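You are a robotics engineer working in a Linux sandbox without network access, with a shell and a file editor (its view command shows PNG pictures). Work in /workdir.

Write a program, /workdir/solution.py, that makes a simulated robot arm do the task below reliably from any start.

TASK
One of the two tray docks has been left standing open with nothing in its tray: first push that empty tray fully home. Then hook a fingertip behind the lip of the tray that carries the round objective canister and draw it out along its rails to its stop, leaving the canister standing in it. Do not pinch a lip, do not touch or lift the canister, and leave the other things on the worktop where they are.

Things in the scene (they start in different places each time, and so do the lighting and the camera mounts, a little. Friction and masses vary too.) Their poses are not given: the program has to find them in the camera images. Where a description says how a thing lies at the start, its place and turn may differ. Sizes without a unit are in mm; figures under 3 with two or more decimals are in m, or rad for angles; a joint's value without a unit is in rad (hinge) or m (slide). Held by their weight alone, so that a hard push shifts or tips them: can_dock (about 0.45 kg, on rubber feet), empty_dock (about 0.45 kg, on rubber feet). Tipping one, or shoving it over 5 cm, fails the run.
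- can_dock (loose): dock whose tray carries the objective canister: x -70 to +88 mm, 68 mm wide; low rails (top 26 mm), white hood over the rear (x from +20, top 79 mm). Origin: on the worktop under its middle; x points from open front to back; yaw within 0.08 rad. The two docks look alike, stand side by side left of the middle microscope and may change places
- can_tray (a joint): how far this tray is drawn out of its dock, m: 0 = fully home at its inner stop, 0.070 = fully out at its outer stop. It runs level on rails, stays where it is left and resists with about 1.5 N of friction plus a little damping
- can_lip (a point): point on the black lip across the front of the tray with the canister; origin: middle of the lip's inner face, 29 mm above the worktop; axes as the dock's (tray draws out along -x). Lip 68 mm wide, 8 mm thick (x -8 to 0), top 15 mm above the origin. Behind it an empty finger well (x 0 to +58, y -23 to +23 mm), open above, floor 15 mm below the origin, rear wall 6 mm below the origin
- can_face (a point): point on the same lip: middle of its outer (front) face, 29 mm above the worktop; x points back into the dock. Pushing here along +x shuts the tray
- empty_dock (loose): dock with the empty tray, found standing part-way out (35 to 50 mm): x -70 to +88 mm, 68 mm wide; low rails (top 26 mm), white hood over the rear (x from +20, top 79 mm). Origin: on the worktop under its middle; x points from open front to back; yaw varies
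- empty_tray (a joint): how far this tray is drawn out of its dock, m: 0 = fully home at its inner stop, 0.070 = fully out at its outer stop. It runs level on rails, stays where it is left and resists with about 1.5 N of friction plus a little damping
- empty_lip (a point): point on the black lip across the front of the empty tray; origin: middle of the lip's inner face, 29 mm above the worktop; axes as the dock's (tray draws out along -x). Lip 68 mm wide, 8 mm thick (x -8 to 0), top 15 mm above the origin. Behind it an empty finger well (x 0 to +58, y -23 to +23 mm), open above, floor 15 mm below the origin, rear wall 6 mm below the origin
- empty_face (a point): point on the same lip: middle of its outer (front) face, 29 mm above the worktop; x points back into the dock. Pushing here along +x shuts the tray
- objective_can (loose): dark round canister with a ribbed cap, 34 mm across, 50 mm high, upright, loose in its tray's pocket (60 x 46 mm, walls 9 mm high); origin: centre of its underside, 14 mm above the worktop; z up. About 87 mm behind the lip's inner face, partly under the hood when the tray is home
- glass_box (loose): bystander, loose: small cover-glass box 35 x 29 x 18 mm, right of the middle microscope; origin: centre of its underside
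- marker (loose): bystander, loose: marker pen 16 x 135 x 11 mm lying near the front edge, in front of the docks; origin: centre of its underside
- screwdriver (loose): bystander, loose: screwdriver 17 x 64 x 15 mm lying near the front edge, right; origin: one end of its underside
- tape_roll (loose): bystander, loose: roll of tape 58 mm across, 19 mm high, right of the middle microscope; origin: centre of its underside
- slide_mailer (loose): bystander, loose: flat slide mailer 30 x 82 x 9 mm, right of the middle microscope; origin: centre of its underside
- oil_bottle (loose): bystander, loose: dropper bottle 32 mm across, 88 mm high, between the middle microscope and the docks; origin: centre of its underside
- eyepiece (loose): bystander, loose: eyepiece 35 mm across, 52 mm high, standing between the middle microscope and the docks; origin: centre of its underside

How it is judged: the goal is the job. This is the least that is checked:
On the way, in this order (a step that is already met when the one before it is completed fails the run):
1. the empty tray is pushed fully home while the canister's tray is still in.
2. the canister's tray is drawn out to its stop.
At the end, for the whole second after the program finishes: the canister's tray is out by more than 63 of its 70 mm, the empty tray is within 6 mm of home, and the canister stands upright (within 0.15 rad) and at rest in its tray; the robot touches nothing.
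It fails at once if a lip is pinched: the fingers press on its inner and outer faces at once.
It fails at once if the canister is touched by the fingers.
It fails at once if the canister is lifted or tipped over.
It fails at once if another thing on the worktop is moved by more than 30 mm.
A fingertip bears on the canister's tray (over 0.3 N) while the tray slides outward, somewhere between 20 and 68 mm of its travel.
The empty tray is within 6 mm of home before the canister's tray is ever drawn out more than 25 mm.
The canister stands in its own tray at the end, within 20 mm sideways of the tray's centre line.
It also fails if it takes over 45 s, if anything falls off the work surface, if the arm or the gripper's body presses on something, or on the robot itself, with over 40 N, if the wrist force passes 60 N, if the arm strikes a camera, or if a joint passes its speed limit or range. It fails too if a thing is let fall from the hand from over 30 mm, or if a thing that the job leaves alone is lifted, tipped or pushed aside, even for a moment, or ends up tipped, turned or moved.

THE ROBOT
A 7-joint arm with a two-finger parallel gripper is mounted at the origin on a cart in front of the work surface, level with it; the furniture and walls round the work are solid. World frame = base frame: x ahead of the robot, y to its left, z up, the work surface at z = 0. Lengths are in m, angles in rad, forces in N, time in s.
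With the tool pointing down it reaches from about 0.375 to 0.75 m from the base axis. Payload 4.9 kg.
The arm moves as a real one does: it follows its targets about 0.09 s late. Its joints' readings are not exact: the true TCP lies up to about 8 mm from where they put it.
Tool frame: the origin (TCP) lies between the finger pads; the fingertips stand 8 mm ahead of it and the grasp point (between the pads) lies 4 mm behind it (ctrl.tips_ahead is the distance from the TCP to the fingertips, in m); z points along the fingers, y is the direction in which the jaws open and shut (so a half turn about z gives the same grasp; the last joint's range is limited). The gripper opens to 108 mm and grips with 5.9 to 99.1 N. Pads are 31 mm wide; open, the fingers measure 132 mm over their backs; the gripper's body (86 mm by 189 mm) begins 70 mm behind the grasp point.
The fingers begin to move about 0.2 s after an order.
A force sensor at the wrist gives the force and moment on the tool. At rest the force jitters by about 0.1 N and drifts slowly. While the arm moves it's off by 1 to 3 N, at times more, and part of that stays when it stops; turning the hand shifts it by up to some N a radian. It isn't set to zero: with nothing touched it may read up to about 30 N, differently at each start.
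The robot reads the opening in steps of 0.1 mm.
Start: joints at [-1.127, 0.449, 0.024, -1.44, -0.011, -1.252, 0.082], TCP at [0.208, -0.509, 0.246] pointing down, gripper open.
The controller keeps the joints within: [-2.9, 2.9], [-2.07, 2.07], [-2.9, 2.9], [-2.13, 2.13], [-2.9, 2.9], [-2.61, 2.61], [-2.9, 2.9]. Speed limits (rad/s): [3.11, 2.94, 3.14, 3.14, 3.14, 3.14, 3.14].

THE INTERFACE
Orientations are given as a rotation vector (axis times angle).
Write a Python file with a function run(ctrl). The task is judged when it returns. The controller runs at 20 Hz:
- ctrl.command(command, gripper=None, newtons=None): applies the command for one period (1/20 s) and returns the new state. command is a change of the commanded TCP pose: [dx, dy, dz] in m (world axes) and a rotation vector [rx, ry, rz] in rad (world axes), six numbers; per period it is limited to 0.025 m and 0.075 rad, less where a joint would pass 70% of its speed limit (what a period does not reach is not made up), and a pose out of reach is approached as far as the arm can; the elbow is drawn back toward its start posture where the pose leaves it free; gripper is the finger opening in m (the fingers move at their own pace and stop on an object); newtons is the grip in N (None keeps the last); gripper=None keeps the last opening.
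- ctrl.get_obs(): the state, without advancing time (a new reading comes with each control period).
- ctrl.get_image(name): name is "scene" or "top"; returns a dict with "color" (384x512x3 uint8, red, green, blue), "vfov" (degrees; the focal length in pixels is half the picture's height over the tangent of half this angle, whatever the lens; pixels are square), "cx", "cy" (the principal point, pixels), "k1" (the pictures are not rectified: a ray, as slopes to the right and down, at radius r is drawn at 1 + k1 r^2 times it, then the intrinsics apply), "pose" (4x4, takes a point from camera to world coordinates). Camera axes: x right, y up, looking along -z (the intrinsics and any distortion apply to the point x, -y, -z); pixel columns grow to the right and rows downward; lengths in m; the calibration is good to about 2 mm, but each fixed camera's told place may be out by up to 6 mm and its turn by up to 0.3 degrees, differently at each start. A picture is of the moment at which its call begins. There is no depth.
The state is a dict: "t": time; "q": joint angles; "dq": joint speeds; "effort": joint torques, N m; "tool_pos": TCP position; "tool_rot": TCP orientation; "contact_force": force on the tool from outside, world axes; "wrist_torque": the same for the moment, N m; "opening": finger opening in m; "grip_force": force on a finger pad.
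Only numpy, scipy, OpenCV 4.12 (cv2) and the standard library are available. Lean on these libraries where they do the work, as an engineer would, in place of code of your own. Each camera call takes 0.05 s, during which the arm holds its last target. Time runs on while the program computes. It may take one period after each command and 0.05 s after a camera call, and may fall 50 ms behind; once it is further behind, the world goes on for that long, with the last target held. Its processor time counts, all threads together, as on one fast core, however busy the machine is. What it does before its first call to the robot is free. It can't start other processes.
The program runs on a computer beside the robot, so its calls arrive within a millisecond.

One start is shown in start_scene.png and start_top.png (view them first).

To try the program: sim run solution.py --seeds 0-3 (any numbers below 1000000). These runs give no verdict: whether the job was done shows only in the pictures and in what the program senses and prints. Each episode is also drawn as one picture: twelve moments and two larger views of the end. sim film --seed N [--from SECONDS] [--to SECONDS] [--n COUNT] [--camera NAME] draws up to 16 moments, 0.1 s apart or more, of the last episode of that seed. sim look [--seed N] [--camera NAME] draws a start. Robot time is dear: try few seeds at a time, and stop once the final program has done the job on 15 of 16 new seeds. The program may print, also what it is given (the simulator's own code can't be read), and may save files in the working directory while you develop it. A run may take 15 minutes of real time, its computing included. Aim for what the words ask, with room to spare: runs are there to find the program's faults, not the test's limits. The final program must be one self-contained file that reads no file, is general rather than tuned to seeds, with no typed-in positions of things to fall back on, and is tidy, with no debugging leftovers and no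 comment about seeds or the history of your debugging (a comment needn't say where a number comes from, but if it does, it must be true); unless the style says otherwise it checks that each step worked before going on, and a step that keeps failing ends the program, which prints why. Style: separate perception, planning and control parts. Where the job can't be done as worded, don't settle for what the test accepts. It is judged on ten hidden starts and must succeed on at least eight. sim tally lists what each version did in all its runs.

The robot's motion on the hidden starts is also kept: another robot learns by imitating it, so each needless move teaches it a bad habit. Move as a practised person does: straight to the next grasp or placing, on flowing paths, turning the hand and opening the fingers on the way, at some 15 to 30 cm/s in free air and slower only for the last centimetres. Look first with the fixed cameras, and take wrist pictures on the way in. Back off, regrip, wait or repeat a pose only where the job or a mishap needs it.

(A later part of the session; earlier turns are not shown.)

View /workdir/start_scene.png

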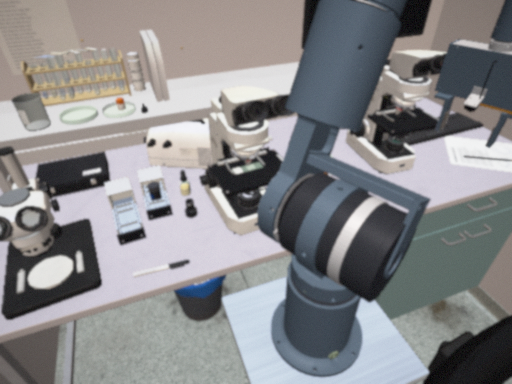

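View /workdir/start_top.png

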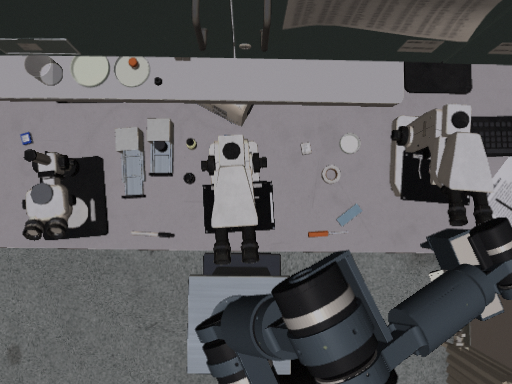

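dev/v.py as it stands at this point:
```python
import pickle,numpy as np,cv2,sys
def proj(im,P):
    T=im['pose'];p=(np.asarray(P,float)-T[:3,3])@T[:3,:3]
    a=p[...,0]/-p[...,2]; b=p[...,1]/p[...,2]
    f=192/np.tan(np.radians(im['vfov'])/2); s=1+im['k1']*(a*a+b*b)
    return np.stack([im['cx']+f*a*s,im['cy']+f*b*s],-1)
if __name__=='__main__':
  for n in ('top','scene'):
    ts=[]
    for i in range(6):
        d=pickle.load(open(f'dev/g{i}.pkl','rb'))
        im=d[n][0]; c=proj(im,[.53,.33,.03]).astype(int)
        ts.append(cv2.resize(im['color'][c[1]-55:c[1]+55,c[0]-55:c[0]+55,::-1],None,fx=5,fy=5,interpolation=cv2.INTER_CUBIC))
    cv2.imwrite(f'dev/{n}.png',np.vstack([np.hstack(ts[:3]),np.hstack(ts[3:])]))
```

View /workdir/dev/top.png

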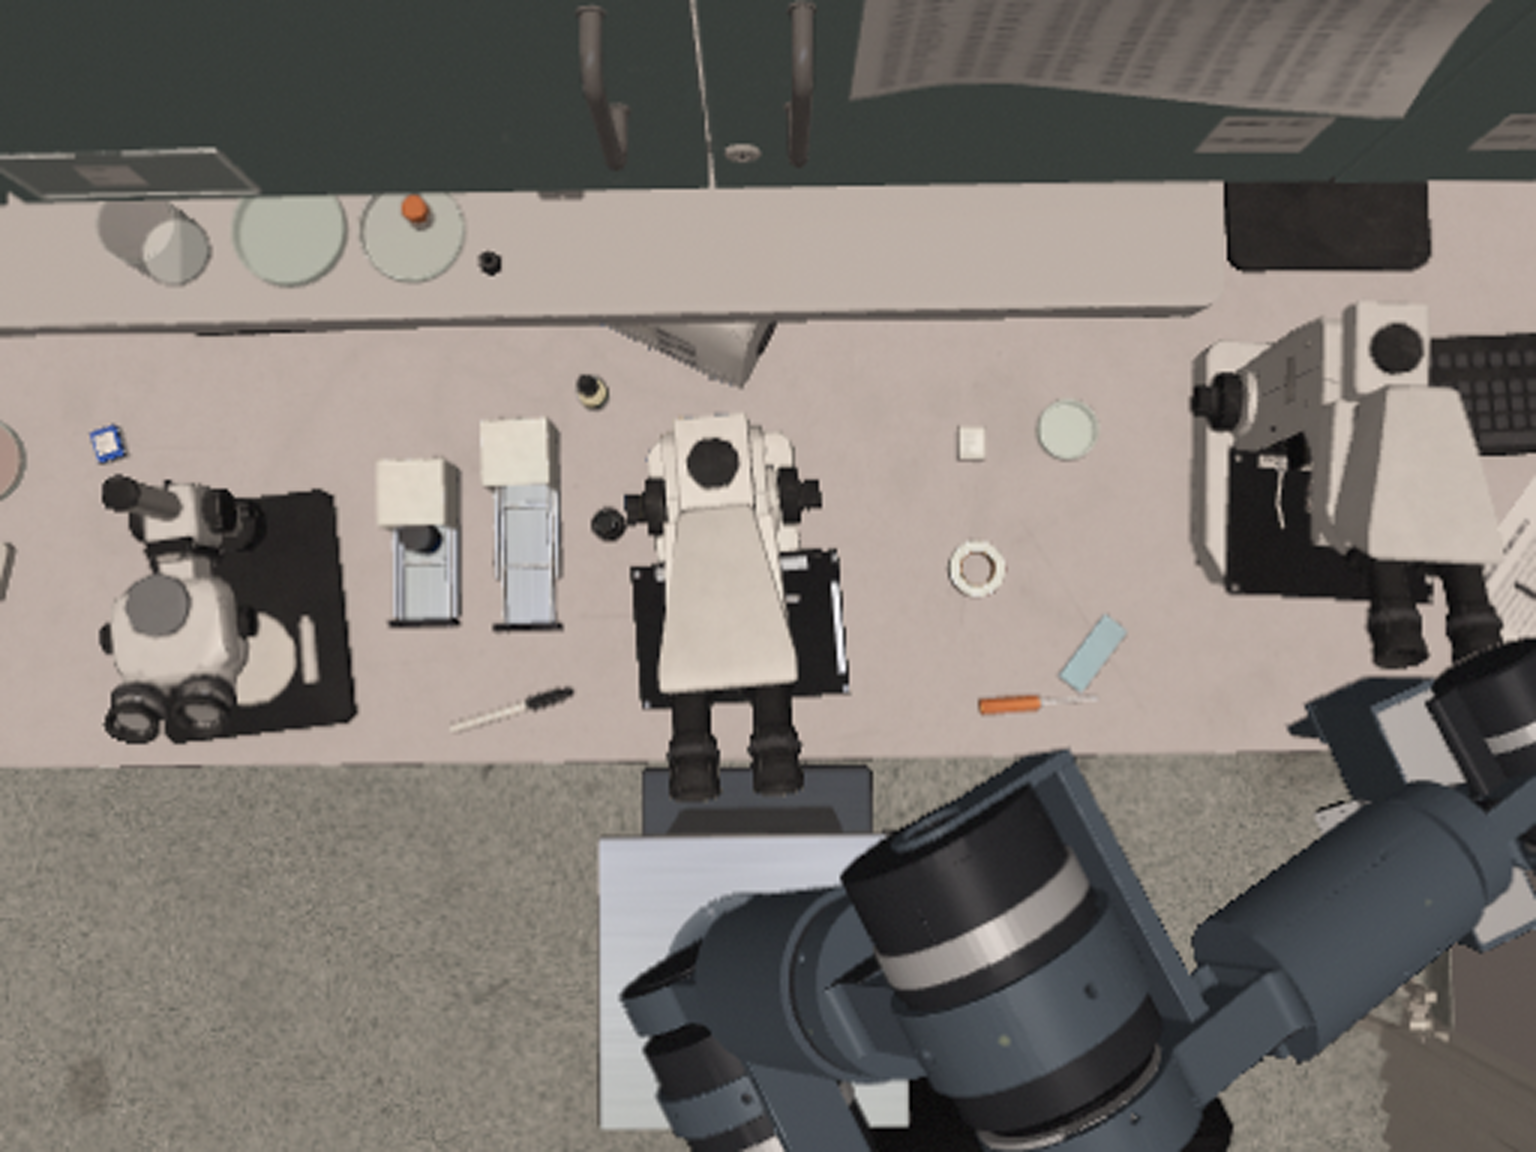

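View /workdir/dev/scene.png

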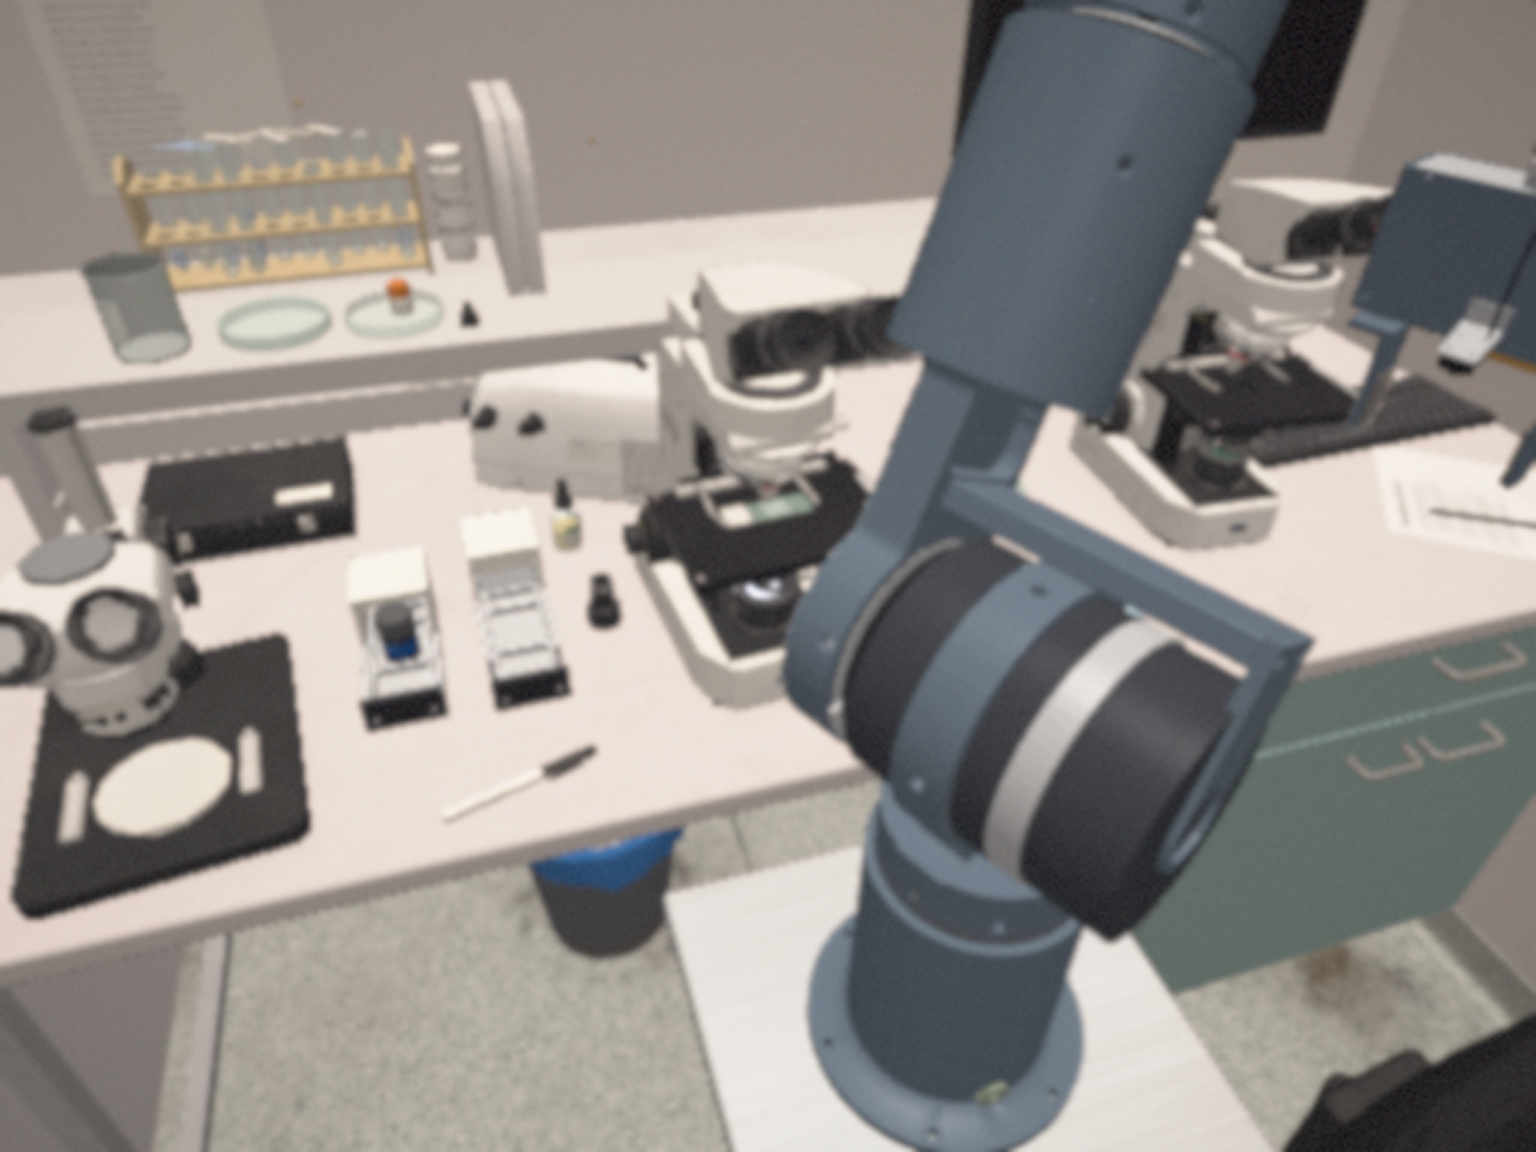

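```bash
cd /workdir; cat > dev/tri.py <<'E'
import pickle,numpy as np,cv2
from v import proj
from scipy.optimize import least_squares
d=pickle.load(open('dev/g0.pkl','rb'))
def tri(a,b):
    a=(np.array(a)+.5)/3-.5;b=(np.array(b)+.5)/3-.5
    r=least_squares(lambda P:np.r_[proj(d['top'][0],P)-a,proj(d['scene'][0],P)-b],[.4,0,.1]);return r.x.round(3),r.fun.round(1)
for n,a,b in [('eyeL',(693,785),(805,340)),('head FL',(660,688),(735,312)),('head FR',(795,680),(865,290)),('head BL',(680,510),(703,270)),
 ('stereo eyeR',(200,715),(110,628)),('stereo top',(157,603),(65,556)),('post',(120,492),(52,418)),('lipL',(390,625),(360,702)),('hoodFL',(378,526),(350,604)),('stage FL',(640,705),(695,582)),
 ('R head FL',(1368,558),(1305,205)),('R head BL',(1385,392),(1232,183)),('stereo base',(355,715),(305,825)),('shelf knob',(489,262),(469,315))]:
    print(n,*tri(a,b))
def back(im,uv,z):
    uv=(np.array(uv)+.5)/3-.5
    return least_squares(lambda P:proj(im,[*P,z])-uv,[.4,0]).x.round(3)
for z in (.6,.7,.8,.9): print(z,back(d['top'][0],(712,187),z))
E
PYTHONPATH=dev python3 dev/tri.py
cat > dev/v3.py <<'E'
import pickle,numpy as np,cv2
from v import proj
ts=[]
for i in range(6):
    im=pickle.load(open(f'dev/g{i}.pkl','rb'))['top'][0]
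    X,Y=np.meshgrid(np.arange(.8,.1,-.003),np.arange(.8,-.8,-.003),indexing='ij')
    uv=proj(im,np.stack([X,Y,0*X+.2],-1)).astype(np.float32)
    ts.append(cv2.remap(im['color'][...,::-1],uv[...,0],uv[...,1],1))
cv2.imwrite('dev/a.png',np.vstack([np.hstack(ts[i:i+2]) for i in (0,2,4)]))
E
PYTHONPATH=dev python3 dev/v3.py
```

View /workdir/dev/a.png

```text
Traceback (most recent call last):
  File "/workdir/dev/tri.py", line 1, in <module>
    import pickle,numpy as np,cv2
ModuleNotFoundError: No module named 'cv2'
Traceback (most recent call last):
  File "/workdir/dev/v3.py", line 1, in <module>
    import pickle,numpy as np,cv2
ModuleNotFoundError: No module named 'cv2'
```

```text
The path /workdir/dev/a.png does not exist. Please provide a valid path.
```

```bash
cd /workdir; python3 dev/tri.py; python3 dev/v3.py
```

View /workdir/dev/a.png

```text
eyeL [0.238 0.034 0.39 ] [-0.7 -0.2  0.6  0. ]
head FL [0.311 0.058 0.381] [-0.5 -0.1  0.4  0. ]
head FR [ 0.317 -0.041  0.384] [-2.  -0.8  2.   0.1]
head BL [0.449 0.044 0.358] [-0.7 -0.2  0.7  0.1]
stereo eyeR [0.288 0.481 0.222] [-1.   0.1  0.6  0.1]
stereo top [0.388 0.526 0.218] [-1.9  0.2  1.3  0.2]
post [0.48 0.53 0.28] [-1.6  0.2  1.2  0.2]
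lipL [0.372 0.365 0.045] [-1.6 -0.1  1.3  0.1]
hoodFL [0.471 0.367 0.075] [-1.2 -0.1  1.   0.1]
stage FL [0.292 0.094 0.175] [-0.9 -0.3  0.8  0.1]
R head FL [ 0.404 -0.485  0.382] [-1.  -0.8  1.3  0. ]
R head BL [ 0.536 -0.516  0.361] [-0.4 -0.3  0.6  0. ]
stereo base [0.28  0.412 0.012] [-2.1 -0.1  1.5  0.2]
shelf knob [0.687 0.221 0.241] [-1.1 -0.1  1.2  0.1]
0.6 [0.618 0.006]
0.7 [0.581 0.003]
0.8 [ 0.544 -0.001]
0.9 [ 0.506 -0.004]
```

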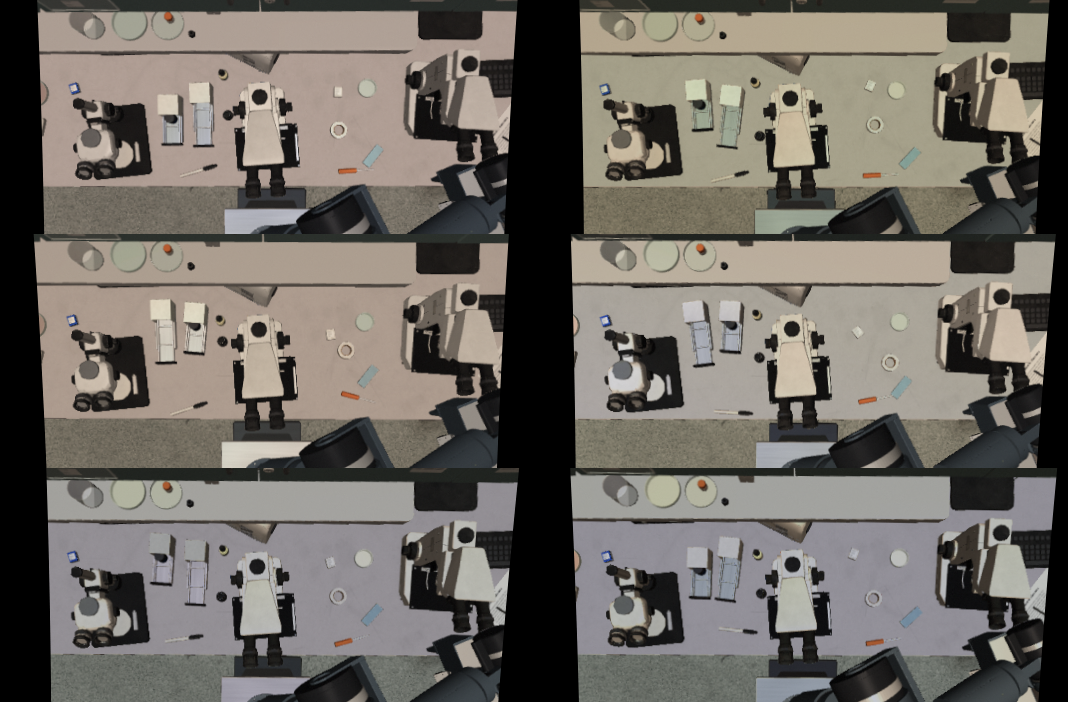

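```bash
cd /workdir; cat > dev/per.py <<'E'
import numpy as np, cv2
from dataclasses import dataclass
from scipy.optimize import least_squares

LIP_HALF=0.034; LIP_THICK=0.008; LIP_TOP=0.044; LIP_BOTTOM=0.014
LIP_HOME=-0.072; HOOD_FRONT=0.020; HOOD_BACK=0.088; HOOD_HALF=0.034; HOOD_TOP=0.079

class View:
    def __init__(s,im):
        s.color=im['color'].astype(np.float32); s.gray=s.color.mean(2)
        s.R=np.asarray(im['pose'])[:3,:3]; s.eye=np.asarray(im['pose'])[:3,3]
        s.f=s.color.shape[0]/2/np.tan(np.radians(im['vfov'])/2); s.c=np.array([im['cx'],im['cy']]); s.k1=im['k1']
    def project(s,P):
        p=(P-s.eye)@s.R
        r=np.stack([p[...,0],-p[...,1]],-1)/-p[...,2:]
        return s.c+s.f*r*(1+s.k1*(r*r).sum(-1,keepdims=True))
    def sample(s,uv,img=None):
        uv=uv.astype(np.float32)
        return cv2.remap(s.color if img is None else img,uv[...,0],uv[...,1],cv2.INTER_CUBIC,borderMode=cv2.BORDER_REPLICATE)

def find_lips(top,n=5):
    step=.002
    xs=np.arange(.27,.58,step); ys=np.arange(.10,.48,step)
    X,Y=np.meshgrid(xs,ys,indexing='ij')
    g=np.log(np.maximum(top.sample(top.project(np.stack([X,Y,0*X+.035],-1)),top.gray),0)+10)
    u,v=np.meshgrid(*[np.arange(-22,23)*step]*2,indexing='ij')
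    yaws=np.arange(-.3,.31,.06); sc=[]
    for yaw in yaws:
        a=u*np.cos(yaw)+v*np.sin(yaw); b=v*np.cos(yaw)-u*np.sin(yaw)
        def mean(x0,x1,y0,y1):
            k=((a>=x0)&(a<=x1)&(b>=y0)&(b<=y1)).astype(np.float32)
            return cv2.filter2D(g,-1,k/k.sum())
        bar=np.maximum(mean(-.003,.003,-.033,-.011),mean(-.003,.003,.011,.033))
        sc.append(np.minimum(mean(-.016,-.009,-.03,.03),mean(.009,.03,-.02,.02))-bar)
    sc=np.array(sc); best=sc.max(0); out=[]
    for _ in range(n):
        i,j=np.unravel_index(best.argmax(),best.shape)
        out.append((xs[i],ys[j],yaws[sc[:,i,j].argmax()],best[i,j]))
        best[max(i-10,0):i+11,max(j-22,0):j+23]=-9
    return out
if __name__=='__main__':
    import pickle,time
    for i in range(6):
        d=pickle.load(open(f'dev/g{i}.pkl','rb')); t=time.process_time()
        r=find_lips(View(d['top'][0])); print(i,time.process_time()-t); print(np.round(r,3))
    rows=[]
    for i in range(6):
        d=pickle.load(open(f'dev/g{i}.pkl','rb')); v=View(d['top'][0]); v.color=np.mean([k['color'] for k in d['top']],0).astype(np.float32)
        for x,y,yaw,_ in find_lips(v,2):
            a,b=np.meshgrid(np.arange(.24,-.02,-.0005),np.arange(.06,-.06,-.0005),indexing='ij')
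            P=np.stack([x+a*np.cos(yaw)-b*np.sin(yaw),y+a*np.sin(yaw)+b*np.cos(yaw),0*a+.026],-1)
            rows.append(v.sample(v.project(P))[...,::-1])
    cv2.imwrite('dev/a.png',np.vstack([np.hstack(rows[:6]),np.hstack(rows[6:])]))
E
python3 dev/per.py
```

View /workdir/dev/a.png

```text
0 0.08048492600000001
[[ 0.374  0.326  0.     1.504]
 [ 0.368  0.226  0.     1.379]
 [ 0.372  0.272 -0.12   0.985]
 [ 0.296  0.198  0.3    0.859]
 [ 0.482  0.114 -0.06   0.728]]
1 0.07335692699999985
[[ 0.424  0.336  0.06   2.012]
 [ 0.366  0.256 -0.12   1.652]
 [ 0.42   0.398  0.18   0.57 ]
 [ 0.398  0.122  0.18   0.55 ]
 [ 0.274  0.206  0.3    0.384]]
2 0.07291380000000003
[[ 0.428  0.344  0.     1.893]
 [ 0.46   0.25  -0.12   1.746]
 [ 0.492  0.128  0.     1.065]
 [ 0.426  0.402  0.06   0.812]
 [ 0.286  0.228  0.24   0.627]]
3 0.08595427300000003
[[ 0.422  0.334  0.12   1.845]
 [ 0.466  0.238 -0.06   1.631]
 [ 0.43   0.128 -0.3    1.026]
 [ 0.458  0.184 -0.24   0.707]
 [ 0.418  0.394  0.06   0.546]]
4 0.09393173499999996
[[ 0.472  0.364 -0.06   1.815]
 [ 0.4    0.244 -0.06   1.63 ]
 [ 0.414  0.136 -0.3    1.151]
 [ 0.468  0.412  0.24   1.113]
 [ 0.29   0.246  0.12   0.836]]
5 0.0884802870000001
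[[ 0.428  0.348 -0.06   1.732]
 [ 0.42   0.26  -0.12   1.629]
 [ 0.312  0.176 -0.12   0.893]
 [ 0.422  0.4    0.3    0.889]
 [ 0.426  0.122 -0.3    0.776]]
[ WARN:0@1.570] global loadsave.cpp:1063 imwrite_ Unsupported depth image for selected encoder is fallbacked to CV_8U.
```

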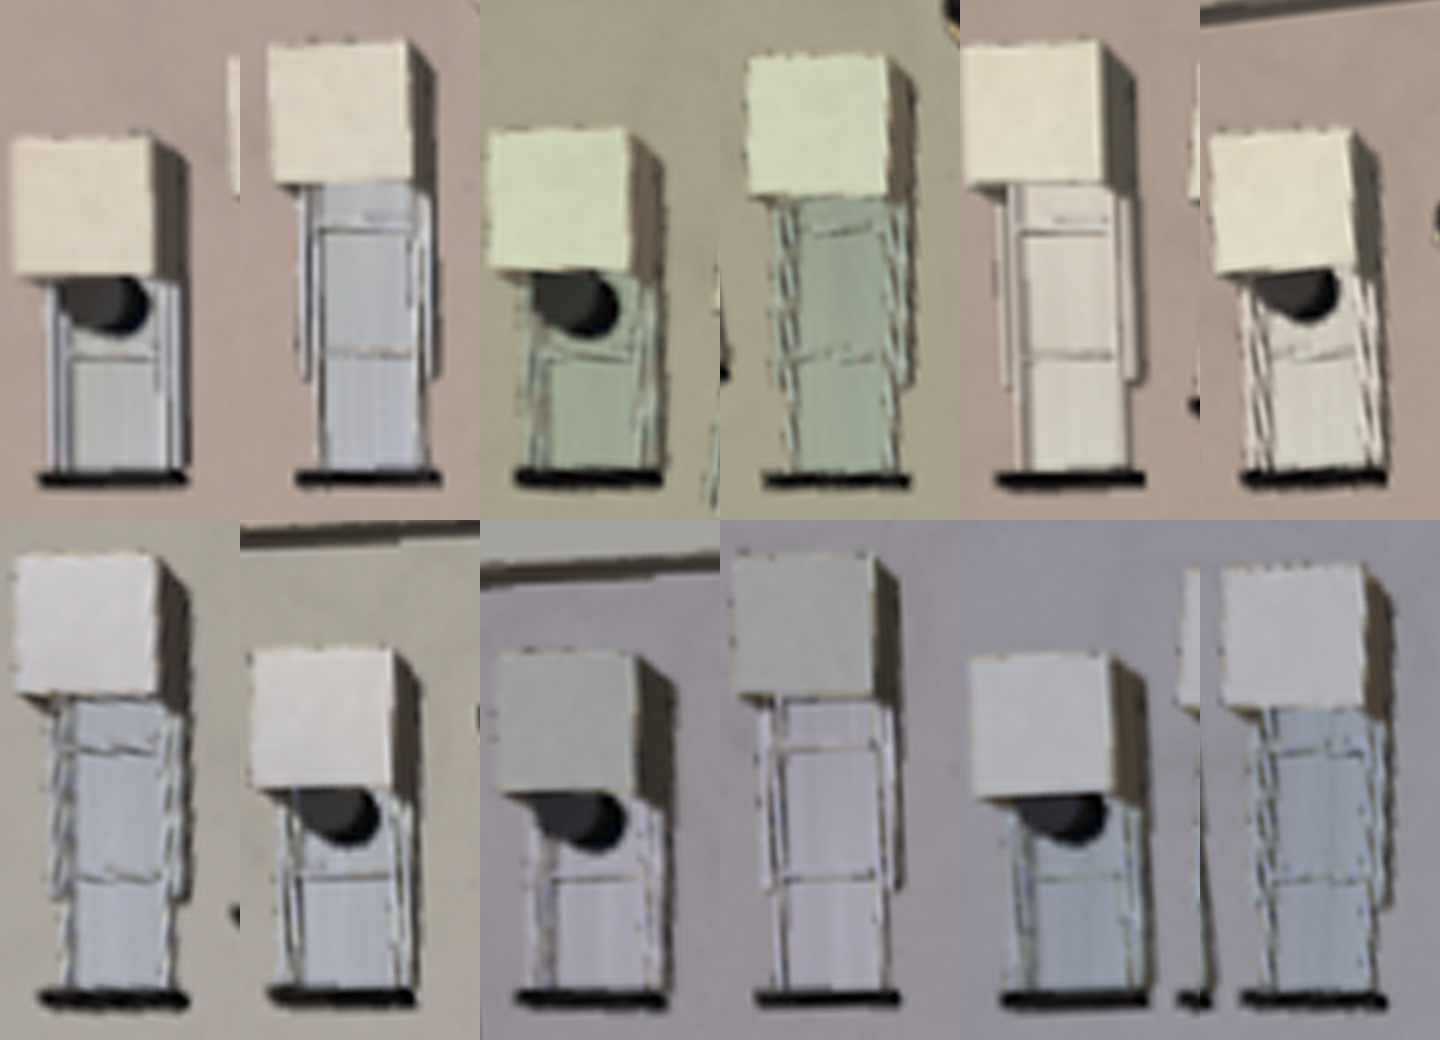

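```bash
cd /workdir; cat > dev/per2.py <<'E'
import numpy as np, cv2
from scipy.optimize import least_squares
from per import View, find_lips
LIP_HALF=0.034; LIP_THICK=0.008; LIP_TOP=0.044; LIP_BOTTOM=0.014
HOOD_GAP=0.092; HOOD_LEN=0.068; HOOD_HALF=0.034; HOOD_TOP=0.079

def place(pose,pts):
    x,y,yaw=pose[:3]; c,s=np.cos(yaw),np.sin(yaw)
    return np.stack([x+c*pts[...,0]-s*pts[...,1],y+s*pts[...,0]+c*pts[...,1],pts[...,2]],-1)
def lip_edges(name):
    h,t,a,b=LIP_HALF,LIP_THICK,LIP_TOP,LIP_BOTTOM
    e=[[(0,-h,a),(0,h,a)],[(-t,h,b),(-t,-h,b)]]
    if name=='scene': e+=[[(-t,h,a),(-t,h,b)],[(-t,-h,b),(-t,-h,a)]]
    return np.array(e)
def hood_edges(travel):
    f=HOOD_GAP+travel;r=f+HOOD_LEN;h=HOOD_HALF;z=HOOD_TOP
    c=np.array([(r,-h,z),(r,h,z),(f,h,z),(f,-h,z)])
    return np.stack([c,np.roll(c,-1,0)],1)
def contrast(view,edges,offs):
    """edges (...,2,3) -> colour step across (..., noffs, 3)"""
    uv=view.project(edges); a,b=uv[...,0,:],uv[...,1,:]
    d=b-a; n=np.stack([d[...,1],-d[...,0]],-1)/np.linalg.norm(d,axis=-1,keepdims=True)
    pts=a[...,None,None,:]+d[...,None,None,:]*np.linspace(.15,.85,12)[:,None]+n[...,None,None,:]*offs[:,None,None]
    side=.8*n[...,None,None,:]
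    f=lambda p:view.sample(p.reshape(-1,12,2)).mean(1).reshape(*p.shape[:-2],3)
    return f(pts+side)-f(pts-side),(a+b)/2,n
def model(pose,name):
    return place(pose,np.concatenate([lip_edges(name),hood_edges(pose[3])]))
def strength(c,nl):
    return np.concatenate([-c[...,:nl,:,:].mean(-1)*-1,np.linalg.norm(c[...,nl:,:,:],axis=-1)/1.7],-2)
def fit(views,lip):
    top=views['top']; z=np.zeros(1)
    G=[(lip[0]+.004,lip[1],yw,t) for yw in lip[2]+np.arange(-.09,.091,.015) for t in np.arange(-.008,.08,.002)]
    c,_,_=contrast(top,np.array([place(g,hood_edges(g[3])) for g in G]),z)
    s=np.sqrt(np.linalg.norm(c,axis=-1)).sum((1,2)); pose=np.array(G[s.argmax()]); hs=s.max()
    S=np.array([(a,b,0) for a in np.arange(-.024,.025,.003) for b in np.arange(-.018,.019,.002)])
    c,_,_=contrast(views['scene'],model(pose,'scene')+S[:,None,None],z)
    s=strength(c,4).sum((1,2)); p=np.r_[pose,S[s.argmax(),:2]]
    offs=np.arange(-1.5,1.51,.1)
    def edges(p,name): return model(p,name)+(np.r_[p[4:],0] if name=='scene' else 0)
    for it in range(3):
        M={}
        for name,v in views.items():
            c,m,n=contrast(v,edges(p,name),offs); s=strength(c,len(lip_edges(name)))
            w=np.maximum(s-.7*s.max(1,keepdims=True),0)+1e-9
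            o=(w*offs).sum(1)/w.sum(1); M[name]=(m+n*o[:,None],n,np.clip(s.max(1)/30,0,1),s.max(1))
        def res(p): return np.concatenate([((views[k].project(edges(p,k)).mean(1)-m)*n).sum(1)*w for k,(m,n,w,_) in M.items()])
        r=least_squares(res,p,loss='soft_l1',f_scale=.3,x_scale=[.003,.003,.03,.003,.003,.003]); p=r.x
    return p,hs,r.fun,np.concatenate([m[3] for m in M.values()])
if __name__=='__main__':
    import pickle,time
    np.set_printoptions(linewidth=200,suppress=True)
    R=[];ts=[]
    for i in range(6):
        d=pickle.load(open(f'dev/g{i}.pkl','rb')); V={k:View(d[k][0]) for k in ('top','scene')}
        for j,l in enumerate(find_lips(V['top'],3)):
            t=time.process_time(); p,hs,r,s=fit(V,l)
            print(i,j,p.round(4),round(hs,1),round(time.process_time()-t,3),np.abs(r).max().round(2),s.round())
            if j<2:R.append(r)
    print(np.round(R,2)); print(np.mean(R,0).round(2))
E
python3 dev/per2.py
```

```text
0 0 [0.3696 0.3188 0.0882 0.0084 0.0339 0.0023] 41.3 0.105 0.67 [ 99.   2.  34.  29. 115. 104.  35.  15.  20.   1.   1.   3.   1.   3.]
0 1 [ 0.365   0.2397 -0.0765  0.0517  0.0359 -0.0189] 38.7 0.108 1.24 [86.  1. 37. 32. 49. 86. 34. 31. 33. -2. 29.  4.  0. 49.]
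0 2 [ 0.3813  0.2658 -0.0115 -0.0099 -0.0242 -0.0006] 24.7 0.081 0.72 [  6.  53.  11. 109.   9.  29.   4.   0.  28.   1.  35.  39.  15.   3.]
1 0 [ 0.4409  0.3293  0.1816 -0.012   0.0084 -0.007 ] 43.1 0.089 1.16 [  1.  84.  40.  35. 102.  74.  29.  -2.   8.   0.  38.  33.  40.  14.]
1 1 [ 0.3611  0.2476 -0.0698  0.0486  0.0401 -0.0093] 40.2 0.091 1.26 [110.   2.  42.  52.  60. 103.  30.  27.  13.  -1.  20.   9.   1.   8.]
1 2 [ 0.413   0.3955  0.1652  0.0021  0.001  -0.0069] 15.8 0.046 0.22 [ 8.  0.  1.  1. 19. 38.  1.  0. 87. 16. 94.  1.  1. 17.]
2 0 [ 0.4438  0.3337  0.1263  0.031  -0.0036 -0.0023] 38.2 0.048 1.21 [  2. 119.  45.  39.  51. 109.  29.  -2.   5.   0.  53.  97.  56.  23.]
2 1 [ 0.455   0.2525 -0.0793  0.0094  0.0197 -0.0202] 47.0 0.05 0.38 [109.   3.  52.  56. 143. 132.  28.  -2.   8.   0.   1.   2.   1.   4.]
2 2 [ 0.4915  0.1222 -0.0124  0.0356  0.0242 -0.0158] 17.1 0.045 0.28 [  8. -14.  77.   1.   1.  13.  23.  -0.  72.  -4.   6.   7.   3.   5.]
3 0 [0.4367 0.3366 0.1329 0.0342 0.0188 0.015 ] 40.3 0.043 0.29 [  2. 123.  39.  29.  95. 121.  -0.  92.   0.  37.  26.  32.   1.   5.]
3 1 [ 0.4597  0.2369  0.0073  0.0114  0.0425 -0.004 ] 41.3 0.047 0.58 [107.   4.  34.  27. 126. 109.  34.  80.  15.   1.   4.   2.  16.   6.]
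3 2 [ 0.4347  0.1287 -0.3235  0.0009 -0.0333 -0.0226] 25.5 0.051 0.98 [17. -7.  6.  1. 52. 87.  0. -1. 82. -1. 52. 63.  2. 21.]
4 0 [ 0.4871  0.3578 -0.0021 -0.0129  0.002  -0.0001] 33.0 0.047 1.31 [  4. 106.  20.  12. 108.  87.  37.   2.   4.  -2.  32. 100.  65.  42.]
4 1 [ 0.3961  0.2421 -0.0101  0.0541  0.0312  0.0112] 28.2 0.044 0.34 [111.   1.  12.  15.  46.  86.  30.   6.   0.  17.   9.   1.   1.   9.]
4 2 [ 0.4225  0.1497 -0.4564  0.0115 -0.0221 -0.0308] 22.7 0.057 1.44 [ 6. -3.  7.  1. 43. 75.  5.  0. 49. 39. 43. 56.  2. 11.]
5 0 [ 0.4434  0.3381  0.0561 -0.013   0.0028 -0.0056] 40.7 0.046 1.07 [  1.  93.  27.  24. 141.  99.  33.   1.  11.  57.  12.   1.  66.   4.]
5 1 [ 0.4348  0.2688 -0.1804  0.0313  0.0051  0.0114] 36.0 0.06 0.97 [  3. 112.  32.  32.  49. 110.  20.  -4.  52.  -0.  26.   1.  59.   1.]
5 2 [0.2963 0.1241 0.1415 0.0346 0.0092 0.0017] 19.7 0.085 2.19 [70.  1.  7.  1. 34. 47.  0. 75. -0.  0. 19. 34. 31. 56.]
[[ 0.   -0.01 -0.4  -0.08 -0.39 -0.08 -0.16 -0.67  0.   -0.01 -0.01 -0.04 -0.03 -0.04]
 [ 0.    0.03 -0.11  0.23 -0.1   0.22 -1.24 -0.88 -0.   -0.    0.    0.18  0.01  0.02]
 [-0.02  0.27 -0.03 -0.07 -0.33 -0.07  1.16 -0.    0.    0.01 -0.04 -0.09  0.73 -0.23]
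 [ 0.04  0.01 -0.37 -0.13 -0.25 -0.13 -1.26 -0.5   0.    0.    0.13  0.   -0.01  0.01]
 [-0.04  0.27 -0.1  -0.17 -1.   -0.17  1.21 -0.    0.01 -0.02 -0.06 -0.08  0.91 -0.11]
 [-0.01 -0.07 -0.38 -0.21 -0.37 -0.21  0.    0.   -0.   -0.   -0.06  0.08 -0.01  0.04]
 [ 0.07 -0.02 -0.29 -0.11 -0.23 -0.11  0.    0.03  0.01  0.    0.05  0.03 -0.05  0.22]
 [ 0.06 -0.13 -0.44 -0.05 -0.21 -0.04 -0.58 -0.16  0.    0.01  0.06  0.05 -0.48  0.02]
 [-0.1   0.25 -0.1  -0.21 -0.53 -0.07  1.31 -0.12  0.01 -0.   -0.11  0.05  0.45  0.05]
 [-0.03 -0.03  0.15 -0.23  0.02 -0.1   0.01 -0.28  0.    0.   -0.34  0.06 -0.04  0.01]
 [-0.04  0.29  0.   -0.09 -0.27 -0.07  1.07 -0.05  0.03  0.01 -0.18 -0.04  0.76 -0.  ]
 [-0.01  0.16 -0.11 -0.09 -0.39 -0.09  0.97 -0.   -0.    0.    0.06  0.05  0.96 -0.08]]
[-0.01  0.08 -0.18 -0.1  -0.34 -0.08  0.21 -0.22  0.01  0.   -0.04  0.02  0.27 -0.01]
```

```bash
cd /workdir; sed -i 's/mean(-1)\*-1/mean(-1)/' dev/per2.py; python3 dev/per2.py
```

```text
0 0 [ 0.3783  0.3267  0.0312 -0.0009 -0.0006  0.0079] 41.3 0.051 0.49 [111. 104.  38.  30. 130. 110.  88.  97.  98.  97.  13.  14.  67.  32.]
0 1 [ 0.3728  0.2217  0.0263  0.0441 -0.0004  0.0067] 38.7 0.056 0.68 [136. 118.  50.  43.  52. 118.  90.  98.  96. 100.  15.  15.  66.  14.]
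0 2 [ 0.3729  0.2303  0.2539  0.0058 -0.0006 -0.0001] 24.7 0.076 0.64 [ 64.  61.   9.  63.   4.  14.  77.  80.  81. 100.   1.  10.   6.   7.]
1 0 [ 0.4282  0.3405  0.074  -0.0006  0.0027 -0.0061] 43.1 0.056 0.67 [116. 110.  47.  42. 130.  90.  95. 100. 102. 102.  33.  31.  50.  16.]
1 1 [ 0.3699  0.2549 -0.1174  0.04    0.0021 -0.0055] 40.2 0.049 0.57 [124. 112.  42.  53.  64. 107.  95. 101. 100. 103.  16.  18.  47.  23.]
1 2 [ 0.4231  0.389   0.2316 -0.0069  0.0015 -0.0078] 15.8 0.066 0.16 [21. 36.  1.  1. 16. 30. 19. 23. -1.  3. 89.  1.  1. 14.]
2 0 [ 0.4318  0.3467  0.0403  0.0432 -0.0084 -0.0026] 38.2 0.052 0.62 [155. 109.  50.  41.  61. 120.  85.  79.  84.  83.  49. 103.  57.  29.]
2 1 [ 0.465   0.2508 -0.0727 -0.0009 -0.0093 -0.0032] 47.0 0.047 0.41 [146. 110.  52.  57. 142. 132.  87.  80.  81.  79.  27.  19.  65.  26.]
2 2 [ 0.4911  0.135  -0.0854  0.0368 -0.0182  0.0014] 17.1 0.059 0.21 [ 2. 51. 67.  1.  1. 13.  9. 33. 75. -1.  2.  1.  2. 14.]
3 0 [ 0.4257  0.3351  0.1332  0.0453 -0.0125  0.0036] 40.3 0.048 0.66 [120. 116.  39.  30.  95. 120.  95.  95.  96.  98.  66.  91.  60.  22.]
3 1 [ 0.4711  0.2441 -0.0501 -0.0004 -0.0131  0.0044] 41.3 0.058 0.47 [126. 113.  35.  31. 136. 128.  94.  93.  94.  97.  26.  15.  66.  36.]
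3 2 [ 0.4331  0.125  -0.2916  0.0016 -0.0177  0.0097] 25.5 0.055 1.13 [19. 28.  6.  1. 52. 87. 17. 34. 85. -3. 13.  2. 28.  5.]
4 0 [ 0.4759  0.3632 -0.0452 -0.0005 -0.0026  0.    ] 33.0 0.052 0.41 [110. 102.  20.  12. 111.  90.  90.  86.  89.  67.  33. 100.  66.  52.]
4 1 [ 0.4044  0.2472 -0.0399  0.0478 -0.0008 -0.0009] 28.2 0.053 0.47 [124. 113.  10.  15.  47.  93.  92.  84.  84.  89.  18.   7.  59.   8.]
4 2 [ 0.4116  0.1289 -0.2897  0.0134 -0.0058  0.013 ] 22.7 0.06 0.89 [-5. 20.  8.  1. 41. 79. 14. 32. 79.  1.  5.  6. 19.  7.]
5 0 [ 0.4317  0.3463 -0.0145 -0.0011 -0.0027  0.0043] 40.7 0.049 0.55 [103. 106.  28.  26. 148. 101.  97. 102. 100.  97.  29.  35.  82.  41.]
5 1 [ 0.4237  0.2599 -0.1158  0.0415 -0.0012  0.0035] 36.0 0.047 0.71 [109. 103.  32.  32.  49. 110.  96. 101. 101. 104.  45.  15.  73.  27.]
5 2 [ 0.3115  0.1694 -0.1481  0.0229 -0.01    0.0028] 19.7 0.062 1.26 [85. 61.  6.  1. 36. 40.  1. 58. 41.  1. 10. 19. 35. 49.]
[[-0.05 -0.04 -0.41 -0.07 -0.49 -0.07 -0.26 -0.22 -0.29 -0.28  0.21 -0.16  0.09 -0.08]
 [-0.18 -0.16 -0.43 -0.03 -0.51 -0.03 -0.26 -0.21 -0.51 -0.68  0.11 -0.08  0.08 -0.08]
 [-0.12 -0.11 -0.23 -0.13 -0.24 -0.13 -0.28 -0.2  -0.6  -0.67  0.58  0.02  0.44  0.02]
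 [-0.19 -0.1  -0.22 -0.16 -0.44 -0.16 -0.22 -0.32 -0.57 -0.51  0.25  0.05  0.28  0.02]
 [-0.19 -0.21 -0.62 -0.22 -0.54 -0.22 -0.03  0.01 -0.33 -0.33  0.38 -0.05  0.28 -0.06]
 [-0.15 -0.12 -0.34 -0.21 -0.41 -0.21 -0.04 -0.05 -0.12 -0.11  0.35 -0.21  0.32 -0.15]
 [-0.09 -0.11 -0.28 -0.11 -0.24 -0.11 -0.36 -0.2  -0.53 -0.66  0.39 -0.06  0.25 -0.09]
 [-0.15 -0.1  -0.22 -0.13 -0.34 -0.13 -0.2  -0.25 -0.47 -0.45  0.31 -0.05  0.44 -0.03]
 [-0.07 -0.11 -0.37 -0.2  -0.12 -0.07 -0.1  -0.06  0.13  0.12  0.41  0.08  0.19  0.09]
 [-0.15 -0.38 -0.12 -0.23  0.06 -0.1  -0.21 -0.01 -0.33 -0.34  0.47 -0.13 -0.03 -0.12]
 [-0.01 -0.02 -0.18 -0.1  -0.14 -0.09 -0.34 -0.22 -0.18 -0.17  0.55  0.06  0.3   0.04]
 [-0.18 -0.21 -0.29 -0.11 -0.25 -0.11 -0.35 -0.19 -0.53 -0.48  0.71 -0.08  0.33 -0.06]]
[-0.13 -0.14 -0.31 -0.14 -0.3  -0.12 -0.22 -0.16 -0.36 -0.38  0.4  -0.05  0.25 -0.04]
```

```bash
cd /workdir; python3 - <<'E'
a=open('dev/per.py').read().split("if __name__")[0]
b=open('dev/per2.py').read().split("if __name__")[0].replace("from per import View, find_lips","").replace("HOOD_GAP=0.092","HOOD_GAP=0.0912")
c='''
from scipy.spatial.transform import Rotation as Rot
import pickle
def path(points,speeds,radii,v0=0,v1=0,acc=.6):
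    P=[np.array(p,float) for p in points]; pts=[P[0][None]]; lim=[[speeds[0]]]; cur=P[0]
    for i in range(1,len(P)):
        if i<len(P)-1:
            a,b=P[i]-cur,P[i+1]-P[i]; r=radii[i-1]
            s=P[i]-a/np.linalg.norm(a)*min(r,np.linalg.norm(a)*.99); e=P[i]+b/np.linalg.norm(b)*min(r,np.linalg.norm(b)*.99)
        else: s=e=P[i]
        t=np.linspace(0,1,60)[1:,None]
        pts.append(cur+(s-cur)*t); lim.append([speeds[i-1]]*59)
        if i<len(P)-1:
            pts.append((1-t)**2*s+2*t*(1-t)*P[i]+t*t*e); lim.append([max(speeds[i-1],speeds[i])]*59)
        cur=e
    pts=np.vstack(pts); v=np.concatenate(lim); d=np.diff(pts,axis=0); ds=np.linalg.norm(d,axis=1); u=d/ds[:,None]
    k=np.linalg.norm(np.diff(u,axis=0),axis=1)/ds[1:]+1e-9
    v[1:-1]=np.minimum(v[1:-1],np.sqrt(acc/k)); v[0]=v0; v[-1]=v1
    for i in range(len(ds)): v[i+1]=min(v[i+1],np.sqrt(v[i]**2+2*acc*ds[i]))
    for i in range(len(ds))[::-1]: v[i]=min(v[i],np.sqrt(v[i+1]**2+2*acc*ds[i]))
    T=np.r_[0,np.cumsum(2*ds/(v[1:]+v[:-1]))]; n=int(np.ceil(T[-1]*20)); tt=np.arange(1,n+1)/n*T[-1]
    return np.stack([np.interp(tt,T,pts[:,j]) for j in range(3)],1)
def run(ctrl):
    ims={k:ctrl.get_image(k) for k in ('top','scene')}
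    V={k:View(v) for k,v in ims.items()}
    D=sorted([fit(V,l)[0] for l in find_lips(V['top'],2)],key=lambda p:p[3])
    for p in D: p[:2]+=p[4:]/2
    can,emp=D; print(can,emp)
    o=ctrl.get_obs(); S={'p':o['tool_pos'].copy(),'R':Rot.from_rotvec(o['tool_rot'])}; L=[]; I=[('start',o,ims)]
    def go(pts,yaw=None,g=None,tag=''):
        R0=S['R']; rv=np.zeros(3) if yaw is None else ((Rot.from_euler('z',yaw-np.pi/2)*Rot.from_euler('x',np.pi))*R0.inv()).as_rotvec()
        for i,p in enumerate(pts):
            f=min(1,(i+1)/len(pts)/.8); R=Rot.from_rotvec(rv*(3*f*f-2*f**3))*R0
            o=ctrl.command(np.r_[p-S['p'],(R*S['R'].inv()).as_rotvec()],gripper=g,newtons=20); S['p']=p;S['R']=R; L.append((tag,p,o))
    def snap(tag):
        go([S['p']]*8,tag='rest'); I.append((tag,ctrl.get_obs(),{k:ctrl.get_image(k) for k in ('top','scene')}))
    at=lambda d,x,z:place(d,np.array([x,0,z+.008]))
    e=at(emp,-.045,.03)
    go(path([S['p'],(.27,-.30,.45),(.39,-.1,.45),(.39,.15,.45),(e[0],e[1],.33),at(emp,-.045,.12)],[.3]*5,[.15,.1,.08,.08]),emp[2],0.,'tr'); snap('hover')
    go(path([S['p'],e],[.1],[]),tag='down'); snap('down')
    go(path([e,at(emp,emp[3]-.035,.03),at(emp,emp[3]-.02+.01,.03)],[.05,.02],[.002]),tag='push'); snap('pushed')
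    go(path([S['p'],at(emp,emp[3]-.035,.035),at(emp,emp[3]-.035,.10),at(can,.025,.10),at(can,.025,.06)],[.1,.2,.2,.1],[.008,.03,.03]),can[2],tag='over'); snap('over')
    go(path([S['p'],at(can,.025,.033)],[.04],[]),tag='in'); snap('in')
    go(path([S['p'],at(can,-.043,.033),at(can,-.068,.033)],[.05,.02],[.002]),tag='pull'); snap('pulled')
    go(path([S['p'],at(can,-.05,.036),at(can,-.05,.15),(.42,.2,.45),(.4,-.1,.45)],[.1,.2,.3,.3],[.008,.03,.06]),tag='up'); snap('end')
    import os
    i=0
    while os.path.exists(f'/workdir/dev/x{i}.pkl'): i+=1
    pickle.dump((L,I,can,emp),open(f'/workdir/dev/x{i}.pkl','wb'))
'''
open('dev/explore.py','w').write(a+b+c)
E
sim run dev/explore.py --seeds 0
```

```text
seed 0: ran (21.72 s, 0.07 s of it while the program computed)
  peaks (forces smoothed over 0.04 s; joint_speed as a share of its limit): {'wrist_N': 2.57, 'joint_speed': 0.28}
  printed:
    [ 4.60402325e-01  2.49211429e-01 -7.25479276e-02 -4.38283153e-05
     -9.28333646e-03 -3.18285772e-03] [ 0.4276026   0.34536103  0.04030296  0.04393457 -0.00841879 -0.00265819]
seed 0 drawn, picture: /workdir/pics/film_7_0.png
1 run
```

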